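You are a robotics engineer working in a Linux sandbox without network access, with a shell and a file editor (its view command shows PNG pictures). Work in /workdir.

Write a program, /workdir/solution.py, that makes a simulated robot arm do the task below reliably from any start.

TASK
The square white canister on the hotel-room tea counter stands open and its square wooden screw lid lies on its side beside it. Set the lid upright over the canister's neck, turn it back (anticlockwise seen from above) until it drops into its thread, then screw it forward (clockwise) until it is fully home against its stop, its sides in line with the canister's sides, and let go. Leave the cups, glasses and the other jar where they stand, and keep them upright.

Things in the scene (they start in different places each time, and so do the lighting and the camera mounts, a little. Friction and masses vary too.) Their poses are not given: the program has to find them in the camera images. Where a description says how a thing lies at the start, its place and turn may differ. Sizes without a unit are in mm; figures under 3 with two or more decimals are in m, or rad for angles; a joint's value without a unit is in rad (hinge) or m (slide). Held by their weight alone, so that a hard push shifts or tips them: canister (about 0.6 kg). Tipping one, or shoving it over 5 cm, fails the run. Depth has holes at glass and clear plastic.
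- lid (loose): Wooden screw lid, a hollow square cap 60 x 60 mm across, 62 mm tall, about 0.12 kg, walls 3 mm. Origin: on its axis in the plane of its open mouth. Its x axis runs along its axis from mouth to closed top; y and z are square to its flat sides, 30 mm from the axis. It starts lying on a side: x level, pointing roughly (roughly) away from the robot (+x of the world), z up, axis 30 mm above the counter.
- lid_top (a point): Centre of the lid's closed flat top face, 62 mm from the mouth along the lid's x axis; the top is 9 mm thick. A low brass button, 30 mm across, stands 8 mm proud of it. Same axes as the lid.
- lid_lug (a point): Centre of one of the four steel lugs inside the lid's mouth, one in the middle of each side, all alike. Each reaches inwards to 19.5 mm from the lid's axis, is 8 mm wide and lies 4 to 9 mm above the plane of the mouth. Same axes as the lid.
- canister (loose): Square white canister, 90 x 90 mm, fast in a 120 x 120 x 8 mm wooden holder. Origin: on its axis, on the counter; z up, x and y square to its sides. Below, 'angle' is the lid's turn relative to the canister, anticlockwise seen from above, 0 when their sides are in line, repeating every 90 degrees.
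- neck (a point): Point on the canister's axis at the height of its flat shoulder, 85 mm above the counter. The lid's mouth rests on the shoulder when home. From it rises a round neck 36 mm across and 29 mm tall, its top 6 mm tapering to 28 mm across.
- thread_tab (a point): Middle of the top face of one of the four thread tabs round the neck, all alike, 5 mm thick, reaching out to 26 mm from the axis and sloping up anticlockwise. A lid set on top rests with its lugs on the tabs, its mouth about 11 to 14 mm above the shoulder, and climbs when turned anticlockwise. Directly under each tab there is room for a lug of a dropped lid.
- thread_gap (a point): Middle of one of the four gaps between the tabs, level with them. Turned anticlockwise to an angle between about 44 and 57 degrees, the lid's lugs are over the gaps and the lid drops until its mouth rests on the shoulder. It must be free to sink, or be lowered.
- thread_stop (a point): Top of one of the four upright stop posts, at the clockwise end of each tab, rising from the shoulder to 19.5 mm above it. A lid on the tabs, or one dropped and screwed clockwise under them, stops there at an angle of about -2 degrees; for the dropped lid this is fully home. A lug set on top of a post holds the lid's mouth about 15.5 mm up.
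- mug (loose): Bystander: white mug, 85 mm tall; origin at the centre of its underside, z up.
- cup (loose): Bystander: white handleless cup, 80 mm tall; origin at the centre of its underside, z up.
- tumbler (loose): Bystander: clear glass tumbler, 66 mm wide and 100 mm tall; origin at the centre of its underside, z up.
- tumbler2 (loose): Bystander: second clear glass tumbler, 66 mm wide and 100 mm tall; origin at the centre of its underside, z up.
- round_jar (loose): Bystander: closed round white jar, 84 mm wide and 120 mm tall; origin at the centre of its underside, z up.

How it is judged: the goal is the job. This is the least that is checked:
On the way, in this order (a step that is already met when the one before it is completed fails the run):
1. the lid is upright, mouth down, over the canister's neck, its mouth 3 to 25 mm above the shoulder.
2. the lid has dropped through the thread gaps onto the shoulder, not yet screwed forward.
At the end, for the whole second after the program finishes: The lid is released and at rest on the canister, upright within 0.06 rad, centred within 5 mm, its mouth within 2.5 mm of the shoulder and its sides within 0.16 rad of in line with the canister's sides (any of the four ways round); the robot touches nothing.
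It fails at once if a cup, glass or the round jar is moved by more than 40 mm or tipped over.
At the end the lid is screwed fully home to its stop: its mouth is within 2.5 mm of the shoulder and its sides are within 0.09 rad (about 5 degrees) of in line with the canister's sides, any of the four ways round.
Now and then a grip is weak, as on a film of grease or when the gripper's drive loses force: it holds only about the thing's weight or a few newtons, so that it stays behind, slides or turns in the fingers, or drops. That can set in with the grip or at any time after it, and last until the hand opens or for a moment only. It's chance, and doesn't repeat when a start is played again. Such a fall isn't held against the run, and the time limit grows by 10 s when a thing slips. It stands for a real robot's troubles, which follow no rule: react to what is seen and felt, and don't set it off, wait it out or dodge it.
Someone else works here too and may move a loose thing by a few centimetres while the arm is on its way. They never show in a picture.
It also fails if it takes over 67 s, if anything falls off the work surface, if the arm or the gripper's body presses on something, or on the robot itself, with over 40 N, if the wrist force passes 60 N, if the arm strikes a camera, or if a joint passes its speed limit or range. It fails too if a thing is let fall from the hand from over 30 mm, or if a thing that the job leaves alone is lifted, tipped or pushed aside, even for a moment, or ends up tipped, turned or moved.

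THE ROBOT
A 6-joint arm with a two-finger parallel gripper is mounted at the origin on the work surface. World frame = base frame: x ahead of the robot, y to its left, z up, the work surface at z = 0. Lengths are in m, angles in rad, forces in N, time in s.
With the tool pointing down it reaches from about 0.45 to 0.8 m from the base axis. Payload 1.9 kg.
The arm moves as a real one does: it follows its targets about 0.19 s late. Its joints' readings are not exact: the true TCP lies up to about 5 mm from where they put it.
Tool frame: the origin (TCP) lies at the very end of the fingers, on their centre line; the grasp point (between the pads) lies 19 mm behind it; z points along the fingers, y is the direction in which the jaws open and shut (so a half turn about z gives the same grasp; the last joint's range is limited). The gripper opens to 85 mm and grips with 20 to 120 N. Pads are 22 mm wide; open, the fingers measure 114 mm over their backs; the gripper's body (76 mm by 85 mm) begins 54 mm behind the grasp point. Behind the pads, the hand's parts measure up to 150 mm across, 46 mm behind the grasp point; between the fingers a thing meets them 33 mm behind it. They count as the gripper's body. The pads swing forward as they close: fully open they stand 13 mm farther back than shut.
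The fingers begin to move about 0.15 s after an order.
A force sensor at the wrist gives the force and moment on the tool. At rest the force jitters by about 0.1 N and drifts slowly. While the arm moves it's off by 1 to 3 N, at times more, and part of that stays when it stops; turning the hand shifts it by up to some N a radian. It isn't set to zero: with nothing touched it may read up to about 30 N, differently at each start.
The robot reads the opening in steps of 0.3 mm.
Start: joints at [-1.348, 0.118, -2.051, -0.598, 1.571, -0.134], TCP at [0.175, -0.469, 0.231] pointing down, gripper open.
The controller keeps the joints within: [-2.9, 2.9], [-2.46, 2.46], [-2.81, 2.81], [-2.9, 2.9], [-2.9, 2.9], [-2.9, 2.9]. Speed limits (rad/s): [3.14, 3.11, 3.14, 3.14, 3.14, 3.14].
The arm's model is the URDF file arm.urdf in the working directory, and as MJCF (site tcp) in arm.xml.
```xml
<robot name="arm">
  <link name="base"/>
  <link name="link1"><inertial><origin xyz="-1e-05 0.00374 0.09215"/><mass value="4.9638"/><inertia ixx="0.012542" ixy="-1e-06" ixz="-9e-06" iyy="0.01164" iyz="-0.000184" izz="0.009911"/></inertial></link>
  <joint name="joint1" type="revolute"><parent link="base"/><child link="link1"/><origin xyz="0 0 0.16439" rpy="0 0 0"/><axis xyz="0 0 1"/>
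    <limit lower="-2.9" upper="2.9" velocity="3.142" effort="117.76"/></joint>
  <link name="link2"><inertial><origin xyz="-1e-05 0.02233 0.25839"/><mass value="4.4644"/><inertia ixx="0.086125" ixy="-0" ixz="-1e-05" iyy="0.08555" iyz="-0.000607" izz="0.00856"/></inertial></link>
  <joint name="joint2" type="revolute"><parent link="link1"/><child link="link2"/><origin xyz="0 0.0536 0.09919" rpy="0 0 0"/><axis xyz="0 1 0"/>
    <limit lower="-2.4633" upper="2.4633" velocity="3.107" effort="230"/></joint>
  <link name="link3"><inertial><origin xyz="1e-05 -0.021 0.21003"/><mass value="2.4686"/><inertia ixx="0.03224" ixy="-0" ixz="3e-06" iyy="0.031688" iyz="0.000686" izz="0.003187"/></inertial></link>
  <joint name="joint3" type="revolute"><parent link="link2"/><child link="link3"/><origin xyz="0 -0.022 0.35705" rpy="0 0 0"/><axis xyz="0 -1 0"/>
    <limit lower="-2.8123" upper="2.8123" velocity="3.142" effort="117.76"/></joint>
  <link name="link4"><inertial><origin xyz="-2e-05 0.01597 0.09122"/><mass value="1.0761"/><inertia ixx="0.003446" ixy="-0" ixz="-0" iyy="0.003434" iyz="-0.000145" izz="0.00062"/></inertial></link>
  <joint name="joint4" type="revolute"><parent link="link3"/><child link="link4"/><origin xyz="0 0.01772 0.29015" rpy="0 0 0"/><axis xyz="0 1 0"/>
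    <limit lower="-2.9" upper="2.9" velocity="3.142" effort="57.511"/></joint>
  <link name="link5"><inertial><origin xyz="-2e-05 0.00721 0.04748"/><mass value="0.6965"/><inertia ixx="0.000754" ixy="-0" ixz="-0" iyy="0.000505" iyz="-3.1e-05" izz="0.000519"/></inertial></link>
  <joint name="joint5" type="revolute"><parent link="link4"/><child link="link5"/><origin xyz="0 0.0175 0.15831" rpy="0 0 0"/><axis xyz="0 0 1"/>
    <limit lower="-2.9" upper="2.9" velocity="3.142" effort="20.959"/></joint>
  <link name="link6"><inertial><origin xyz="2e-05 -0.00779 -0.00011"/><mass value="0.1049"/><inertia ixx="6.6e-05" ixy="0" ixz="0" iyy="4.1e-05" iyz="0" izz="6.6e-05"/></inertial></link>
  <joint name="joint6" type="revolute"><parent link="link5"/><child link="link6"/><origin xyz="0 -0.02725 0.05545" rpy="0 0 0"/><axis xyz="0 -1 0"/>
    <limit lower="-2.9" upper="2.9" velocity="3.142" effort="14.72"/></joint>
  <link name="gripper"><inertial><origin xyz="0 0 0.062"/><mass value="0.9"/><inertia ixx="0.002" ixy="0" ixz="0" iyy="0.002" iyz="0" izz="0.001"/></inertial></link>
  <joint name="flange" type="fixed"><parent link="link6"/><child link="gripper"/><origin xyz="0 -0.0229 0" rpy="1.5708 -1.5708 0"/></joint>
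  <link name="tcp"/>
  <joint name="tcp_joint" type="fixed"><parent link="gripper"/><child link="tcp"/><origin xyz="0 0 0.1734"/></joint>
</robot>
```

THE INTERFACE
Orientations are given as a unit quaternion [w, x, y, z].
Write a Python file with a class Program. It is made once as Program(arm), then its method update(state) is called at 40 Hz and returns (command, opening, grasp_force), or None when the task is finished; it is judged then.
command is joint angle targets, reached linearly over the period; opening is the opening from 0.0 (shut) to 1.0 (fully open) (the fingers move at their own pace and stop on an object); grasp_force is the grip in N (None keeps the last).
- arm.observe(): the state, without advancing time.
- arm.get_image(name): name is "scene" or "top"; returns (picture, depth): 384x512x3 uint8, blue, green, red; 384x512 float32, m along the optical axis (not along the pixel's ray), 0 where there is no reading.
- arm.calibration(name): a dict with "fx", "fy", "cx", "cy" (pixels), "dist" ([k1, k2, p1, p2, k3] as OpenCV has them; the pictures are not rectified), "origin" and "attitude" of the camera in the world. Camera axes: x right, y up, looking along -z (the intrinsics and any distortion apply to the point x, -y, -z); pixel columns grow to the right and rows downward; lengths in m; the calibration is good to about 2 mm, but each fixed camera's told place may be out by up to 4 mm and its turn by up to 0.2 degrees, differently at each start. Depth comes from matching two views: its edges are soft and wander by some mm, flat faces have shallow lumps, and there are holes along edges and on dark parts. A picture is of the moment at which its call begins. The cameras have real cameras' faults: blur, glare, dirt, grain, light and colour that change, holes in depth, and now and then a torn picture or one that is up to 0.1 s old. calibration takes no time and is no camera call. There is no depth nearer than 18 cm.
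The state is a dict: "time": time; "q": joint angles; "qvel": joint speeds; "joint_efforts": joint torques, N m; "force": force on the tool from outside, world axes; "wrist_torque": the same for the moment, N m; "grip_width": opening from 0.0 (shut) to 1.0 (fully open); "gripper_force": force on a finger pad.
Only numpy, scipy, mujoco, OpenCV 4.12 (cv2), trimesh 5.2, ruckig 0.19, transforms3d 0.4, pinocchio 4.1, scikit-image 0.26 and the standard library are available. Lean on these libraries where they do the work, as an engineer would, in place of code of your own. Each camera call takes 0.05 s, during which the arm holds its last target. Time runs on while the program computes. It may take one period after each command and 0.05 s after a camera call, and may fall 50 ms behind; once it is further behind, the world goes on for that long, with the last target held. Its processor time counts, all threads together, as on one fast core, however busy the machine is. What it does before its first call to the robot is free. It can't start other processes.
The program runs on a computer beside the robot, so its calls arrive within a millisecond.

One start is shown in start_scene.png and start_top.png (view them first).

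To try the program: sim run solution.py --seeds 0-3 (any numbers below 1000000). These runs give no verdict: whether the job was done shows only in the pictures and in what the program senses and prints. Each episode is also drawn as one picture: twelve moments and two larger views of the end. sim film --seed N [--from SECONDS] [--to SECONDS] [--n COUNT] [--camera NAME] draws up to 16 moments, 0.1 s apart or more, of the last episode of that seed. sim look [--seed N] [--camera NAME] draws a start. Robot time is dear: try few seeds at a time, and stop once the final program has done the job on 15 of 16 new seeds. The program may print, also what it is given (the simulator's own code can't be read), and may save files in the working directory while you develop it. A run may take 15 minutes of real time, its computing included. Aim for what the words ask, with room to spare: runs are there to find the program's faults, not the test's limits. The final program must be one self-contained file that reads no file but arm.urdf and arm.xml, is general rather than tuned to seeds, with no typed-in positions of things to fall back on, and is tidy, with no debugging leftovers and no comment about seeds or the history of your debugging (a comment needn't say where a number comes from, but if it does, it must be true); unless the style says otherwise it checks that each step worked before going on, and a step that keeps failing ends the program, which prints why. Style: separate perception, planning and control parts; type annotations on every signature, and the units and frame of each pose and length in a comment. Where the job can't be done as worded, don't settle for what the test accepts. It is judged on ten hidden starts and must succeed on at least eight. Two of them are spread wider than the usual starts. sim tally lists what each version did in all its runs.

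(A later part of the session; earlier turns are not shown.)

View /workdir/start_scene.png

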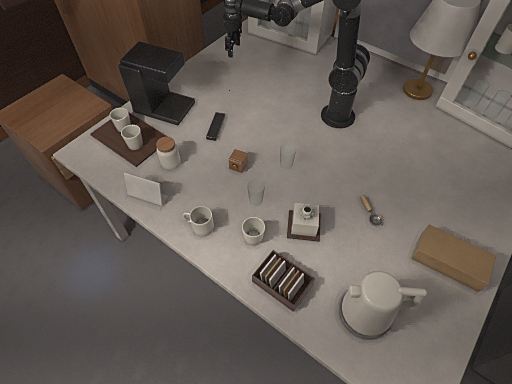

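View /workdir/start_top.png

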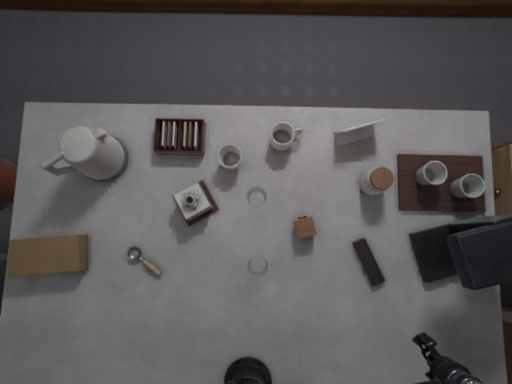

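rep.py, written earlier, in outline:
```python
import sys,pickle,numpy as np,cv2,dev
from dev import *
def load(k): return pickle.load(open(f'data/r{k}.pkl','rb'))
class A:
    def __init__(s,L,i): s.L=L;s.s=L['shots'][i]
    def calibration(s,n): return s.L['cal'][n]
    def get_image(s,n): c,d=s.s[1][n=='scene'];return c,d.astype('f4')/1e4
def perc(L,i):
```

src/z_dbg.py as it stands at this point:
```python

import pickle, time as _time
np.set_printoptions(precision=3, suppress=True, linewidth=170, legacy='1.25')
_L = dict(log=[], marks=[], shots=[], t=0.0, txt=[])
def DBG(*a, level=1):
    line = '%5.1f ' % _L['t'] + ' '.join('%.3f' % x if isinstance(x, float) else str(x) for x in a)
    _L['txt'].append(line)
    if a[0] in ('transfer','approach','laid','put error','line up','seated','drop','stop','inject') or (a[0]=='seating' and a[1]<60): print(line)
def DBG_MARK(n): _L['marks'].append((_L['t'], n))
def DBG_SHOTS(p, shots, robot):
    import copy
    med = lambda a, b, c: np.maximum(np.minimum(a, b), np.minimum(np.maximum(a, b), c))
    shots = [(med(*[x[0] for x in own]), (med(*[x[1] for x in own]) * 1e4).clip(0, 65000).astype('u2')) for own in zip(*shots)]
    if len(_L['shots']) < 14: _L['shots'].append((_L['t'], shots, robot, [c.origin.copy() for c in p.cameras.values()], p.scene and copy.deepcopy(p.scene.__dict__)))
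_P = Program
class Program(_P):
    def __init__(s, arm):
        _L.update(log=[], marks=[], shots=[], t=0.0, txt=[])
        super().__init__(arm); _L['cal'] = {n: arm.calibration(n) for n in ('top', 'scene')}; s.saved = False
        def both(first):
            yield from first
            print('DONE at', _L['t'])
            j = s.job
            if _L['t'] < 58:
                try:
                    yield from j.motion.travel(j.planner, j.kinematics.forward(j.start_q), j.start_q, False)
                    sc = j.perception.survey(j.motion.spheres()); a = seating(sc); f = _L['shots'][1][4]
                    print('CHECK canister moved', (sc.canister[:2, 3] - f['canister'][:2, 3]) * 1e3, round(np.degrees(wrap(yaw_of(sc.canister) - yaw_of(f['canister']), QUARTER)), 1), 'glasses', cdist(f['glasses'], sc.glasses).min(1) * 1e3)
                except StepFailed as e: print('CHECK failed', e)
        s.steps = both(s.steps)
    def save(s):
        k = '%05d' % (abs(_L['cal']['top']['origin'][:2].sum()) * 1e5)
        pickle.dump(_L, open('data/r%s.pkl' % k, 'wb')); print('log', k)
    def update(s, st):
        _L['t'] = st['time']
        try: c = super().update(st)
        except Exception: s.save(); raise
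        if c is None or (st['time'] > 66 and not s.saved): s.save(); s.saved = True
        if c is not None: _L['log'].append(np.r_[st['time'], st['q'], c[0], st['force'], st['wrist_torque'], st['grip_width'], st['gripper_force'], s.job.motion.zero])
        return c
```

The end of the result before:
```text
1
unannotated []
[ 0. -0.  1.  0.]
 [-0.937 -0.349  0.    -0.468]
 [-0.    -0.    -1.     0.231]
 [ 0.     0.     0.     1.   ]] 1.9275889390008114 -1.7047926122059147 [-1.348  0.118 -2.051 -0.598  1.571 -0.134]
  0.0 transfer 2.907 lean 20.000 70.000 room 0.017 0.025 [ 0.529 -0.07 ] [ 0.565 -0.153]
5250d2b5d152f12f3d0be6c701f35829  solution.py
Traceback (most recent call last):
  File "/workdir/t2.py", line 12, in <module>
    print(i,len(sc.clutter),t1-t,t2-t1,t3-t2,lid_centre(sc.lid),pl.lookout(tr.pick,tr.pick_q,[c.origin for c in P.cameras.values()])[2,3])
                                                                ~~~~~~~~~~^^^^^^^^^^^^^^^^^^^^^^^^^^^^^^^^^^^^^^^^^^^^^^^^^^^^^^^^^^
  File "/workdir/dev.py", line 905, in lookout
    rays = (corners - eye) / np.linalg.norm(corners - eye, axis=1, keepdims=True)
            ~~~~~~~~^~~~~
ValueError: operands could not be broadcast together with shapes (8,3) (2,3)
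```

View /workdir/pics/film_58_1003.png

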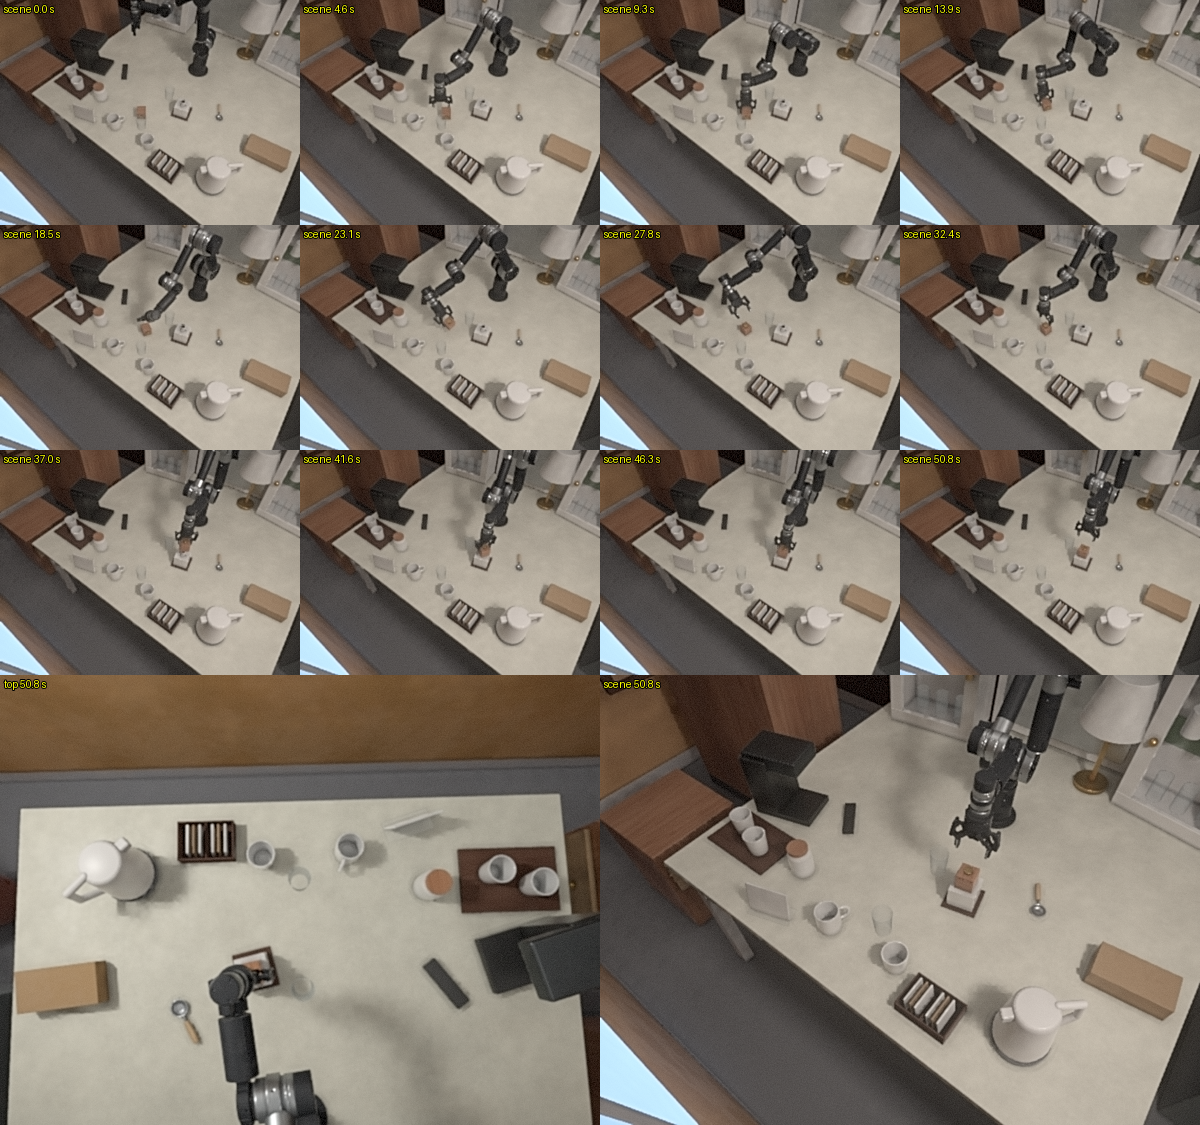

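```bash
cd /workdir; sim run solution.py --seeds 2000-2007 | grep -v 'drawn\|printed'
```

```text
seed 2000: ran (39.23 s, 4.33 s of it while the program computed)
  peaks (forces smoothed over 0.04 s; joint_speed as a share of its limit): {'wrist_N': 7.66, 'joint_speed': 0.51}; upsets: ['lid was moved 18 mm at 3.1 s']
    32.3 s: the lid has sunk 13.5 mm
    37.1 s: the lid is home against its stop; seen 0.4 mm off centre, -2.9 mm up, at -1.2 degrees
seed 2001: ran (38.05 s, 3.48 s of it while the program computed)
  peaks (forces smoothed over 0.04 s; joint_speed as a share of its limit): {'wrist_N': 8.17, 'joint_speed': 0.51}
    31.1 s: the lid has sunk 13.5 mm
    35.9 s: the lid is home against its stop; seen 0.1 mm off centre, -3.1 mm up, at -0.9 degrees
seed 2002: ran (37.33 s, 3.76 s of it while the program computed)
  peaks (forces smoothed over 0.04 s; joint_speed as a share of its limit): {'wrist_N': 8.27, 'joint_speed': 0.51}
    30.3 s: the lid has sunk 13.4 mm
    35.2 s: the lid is home against its stop; seen 1.0 mm off centre, -0.3 mm up, at -2.4 degrees
seed 2003: ran (37.93 s, 3.58 s of it while the program computed)
  peaks (forces smoothed over 0.04 s; joint_speed as a share of its limit): {'wrist_N': 6.27, 'joint_speed': 0.51}
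    31.2 s: the lid has sunk 13.5 mm
    36.0 s: the lid is home against its stop; seen 0.6 mm off centre, -0.3 mm up, at -1.7 degrees
seed 2004: stopped at 67.00 s: out of time (67.0 s, 9.18 s of it while the program computed)
  peaks (forces smoothed over 0.04 s; joint_speed as a share of its limit): {'wrist_N': 27.75, 'joint_speed': 0.51}; upsets: ['lid was moved 35 mm at 3.2 s']
    32.4 s: the lid has sunk 13.5 mm
    42.1 s: the lid is not gripped (jaws 28 mm apart)
    52.5 s: the lid was not felt to drop into its thread
    54.3 s: the lid cannot be made out; moving the arm aside
    59.4 s: the lid cannot be gripped from above
    61.2 s: the lid cannot be made out; moving the arm aside
    66.2 s: the lid cannot be gripped from above
seed 2005: ran (38.01 s, 4.18 s of it while the program computed)
  peaks (forces smoothed over 0.04 s; joint_speed as a share of its limit): {'wrist_N': 6.64, 'joint_speed': 0.51}; upsets: ['lid was moved 27 mm at 2.3 s']
    31.0 s: the lid has sunk 13.4 mm
    35.9 s: the lid is home against its stop; seen 0.6 mm off centre, -4.4 mm up, at -2.6 degrees
seed 2006: ran (38.6 s, 4.67 s of it while the program computed)
  peaks (forces smoothed over 0.04 s; joint_speed as a share of its limit): {'wrist_N': 9.18, 'joint_speed': 0.51}; upsets: ['lid was moved 24 mm at 2.6 s']
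    31.5 s: the lid has sunk 13.4 mm
    36.4 s: the lid is home against its stop; seen 0.2 mm off centre, -3.8 mm up, at -2.0 degrees
seed 2007: ran (38.86 s, 4.63 s of it while the program computed)
  peaks (forces smoothed over 0.04 s; joint_speed as a share of its limit): {'wrist_N': 8.06, 'joint_speed': 0.51}; upsets: ['lid was moved 34 mm at 3.3 s']
    31.9 s: the lid has sunk 13.5 mm
    36.8 s: the lid is home against its stop; seen 0.7 mm off centre, -3.2 mm up, at -1.0 degrees
8 run
```

```bash
cd /workdir; cp pics/film_*_2004.png pics/f.png; sim film --seed 2004 --from 33 --to 56 --n 12; mv data/r* old/; sed "s/if c is None or (st\['time'\] > 66/if st['time'] > 44: c = None\n        if c is None or (st['time'] > 66/" dev.py > dev40.py; sim run dev40.py --seeds 2004
```

View /workdir/pics/f.png

```text
picture: /workdir/pics/part_0_2004.png
seed 2004: stopped at 43.48 s: the force at the wrist passed 60 N (43.48 s, 4.67 s of it while the program computed)
  peaks (forces smoothed over 0.04 s; joint_speed as a share of its limit): {'wrist_N': 65.54, 'joint_speed': 0.51}; upsets: ['lid was moved 35 mm at 3.2 s']
  printed:
      0.1 transfer 0.796 lean 30.000 60.000 room 0.041 0.041 [0.586 0.277] [0.582 0.254]
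      4.6 approach 0.094 [ 1.962 34.263  0.   ] 0.041 0.041
      4.6 transfer 2.095 lean 20.000 70.000 room 0.040 0.025 [0.589 0.311] [0.583 0.212]
      6.5 approach 0.092 [-0.749 -0.384  0.   ] 0.040 0.040
     14.2 laid True 5.863
     15.9 put error [-1.225 -0.613  0.   ]
     19.2 approach 0.102 [ 2.201 -0.301  0.   ] 0.053 0.053
     24.8 line up [-2.517 -1.271 -0.   ] -0.250 resid [0. 0. 0.] yaw err 0.000
     29.0 seated True 13.651 [-2.005  1.258  6.31   0.353  0.436 -0.004]
     32.2 drop 50.500 13.474 [-1.814  1.317  5.076  0.276  0.172  0.025]
    32.2 s: the lid has sunk 13.5 mm
     34.6 stop True -0.571 [-0.062  0.051] [ 0.501  2.458  7.221  0.759 -0.204  0.076]
     37.0 seating 0.197 30.134 -3.414
     37.0 seating 0.197 30.134 -3.414
     37.0 transfer 3.627 lean 0.000 0.000 room 0.039 0.035 [ 0.437 -0.257] [ 0.58 -0.2 ]
     38.9 approach 0.209 [ 0.508 -0.868 -2.004] 0.039 0.039
seed 2004 drawn, picture: /workdir/pics/film_67_2004.png
1 run
```

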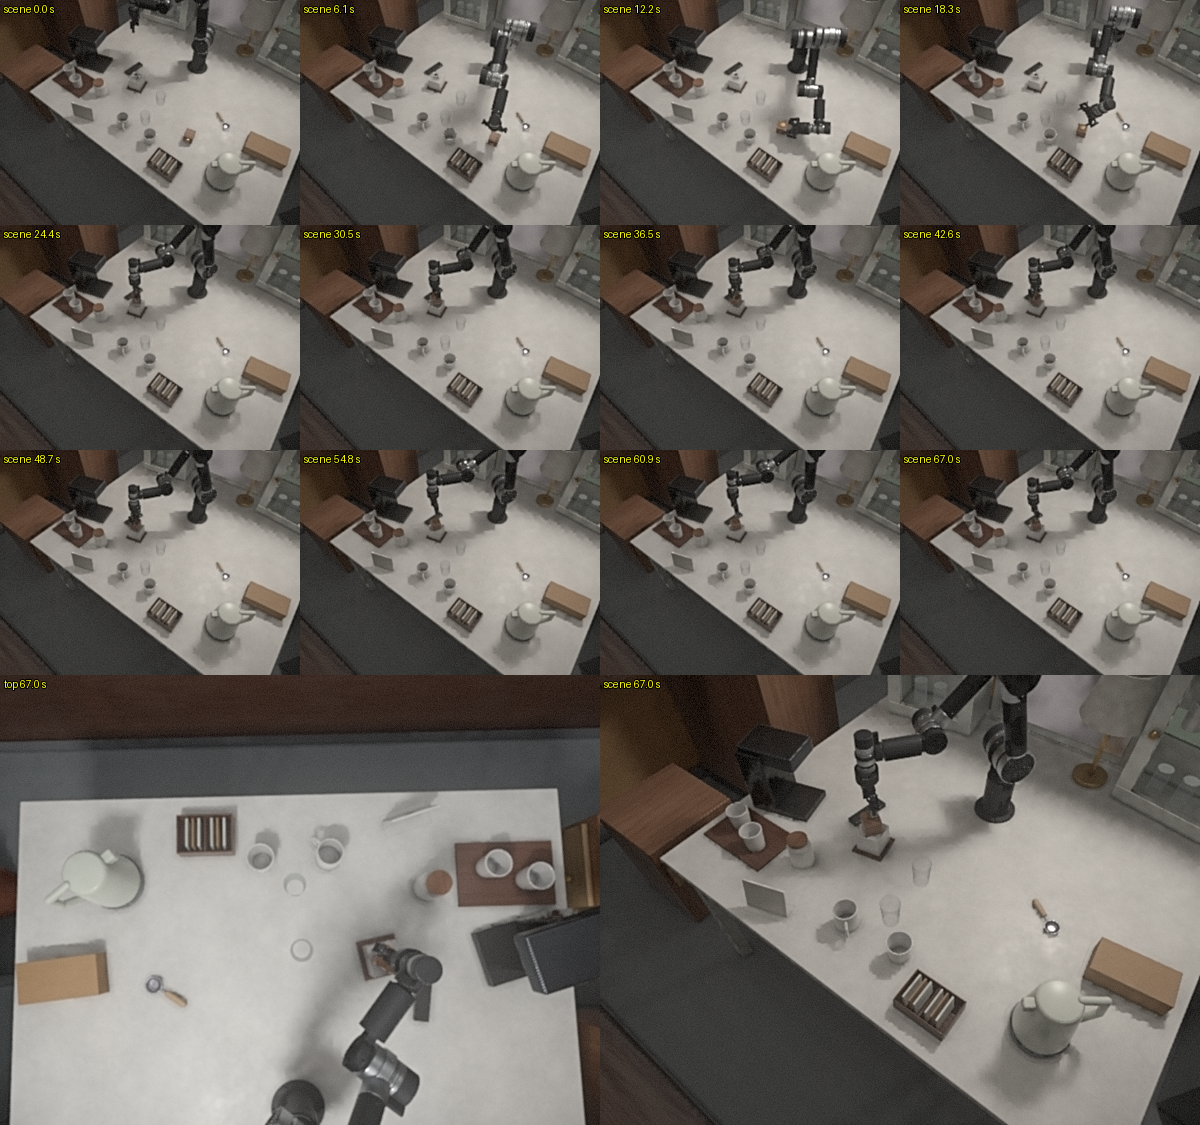

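```bash
cd /workdir; cat > t6.py <<'E'
from rep import *
import glob
for f in sorted(glob.glob('old/r*.pkl')):
    L=pickle.load(open(f,'rb'));o=[]
    for i,s in enumerate(L['shots']):
        tx=[x.split() for x in L['txt'] if abs(float(x[:5])-s[0])<.06 and 'seating' in x]
        if not tx or float(tx[0][2])>20: continue
        P,r=perc(L,i);c=s[4]['canister'][:2,3];h=[]
        for v in P.look(r):
            m=(np.linalg.norm(v.points[...,:2]-c,axis=-1)<.018)&~v.holes&~v.hidden&(v.height>.1)
            h.append((round(np.median(v.height[m])*1e3-147,1) if m.sum() else None,int(m.sum())))
        o.append((tx[0][3],h))
    print(f,o[:4])
E
python3 t6.py
```

```text
old/r45832.pkl [('-0.534', [(-0.2, 14), (1.3, 58)]), ('-0.455', [(3.9, 106), (1.9, 59)])]
old/r46155.pkl [('-4.719', [(None, 0), (2.3, 70)]), ('-5.253', [(5.1, 104), (2.9, 67)])]
old/r46322.pkl [('-3.291', [(None, 0), (0.1, 29)]), ('-1.889', [(4.1, 112), (0.4, 36)])]
old/r46846.pkl [('-1.863', [(None, 0), (4.0, 71)]), ('-2.578', [(2.3, 112), (4.9, 70)])]
old/r47152.pkl [('-0.996', [(None, 0), (1.8, 58)]), ('-5.185', [(3.9, 104), (3.4, 64)])]
old/r47932.pkl [('-4.906', [(7.6, 5), (4.2, 75)]), ('-4.259', [(5.5, 102), (6.0, 76)])]
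old/r48758.pkl [('-4.254', [(1.0, 30), (2.2, 67)]), ('-4.353', [(4.0, 112), (1.4, 73)])]
old/r49160.pkl [('-2.124', [(None, 0), (1.1, 43)]), ('-2.850', [(3.0, 113), (1.8, 49)])]
old/r49327.pkl [('-2.797', [(None, 0), (5.6, 63)]), ('-1.673', [(4.2, 101), (6.0, 62)])]
old/r49342.pkl [('10.619', [(22.2, 43), (20.4, 74)]), ('-1.175', [(7.3, 85), (6.7, 71)]), ('-1.915', [(5.4, 103), (5.8, 66)])]
old/r49573.pkl [('-2.913', [(7.5, 59), (4.7, 84)]), ('-2.370', [(5.3, 102), (2.7, 83)])]
old/r49653.pkl [('-2.940', [(2.0, 14), (1.4, 43)])]
old/r49806.pkl [('-2.084', [(None, 0), (-0.9, 45)]), ('-3.412', [(5.1, 105), (-0.8, 38)])]
old/r49999.pkl [('-3.771', [(4.7, 11), (2.4, 44)]), ('-4.221', [(4.2, 101), (2.0, 46)])]
old/r51004.pkl [('-2.423', [(1.5, 100), (3.8, 48)]), ('-2.348', [(2.7, 105), (6.2, 47)])]
old/r51665.pkl [('-2.852', [(6.7, 33), (4.6, 74)]), ('-3.815', [(5.8, 112), (6.2, 72)])]
old/r51803.pkl [('-1.844', [(2.4, 13), (4.2, 67)]), ('-2.741', [(6.7, 102), (6.5, 54)])]
old/r51894.pkl [('-3.961', [(None, 0), (3.5, 67)]), ('-4.054', [(4.6, 103), (2.6, 66)])]
old/r51963.pkl [('-3.367', [(5.0, 11), (4.4, 74)]), ('-3.474', [(7.1, 102), (4.6, 70)])]
```

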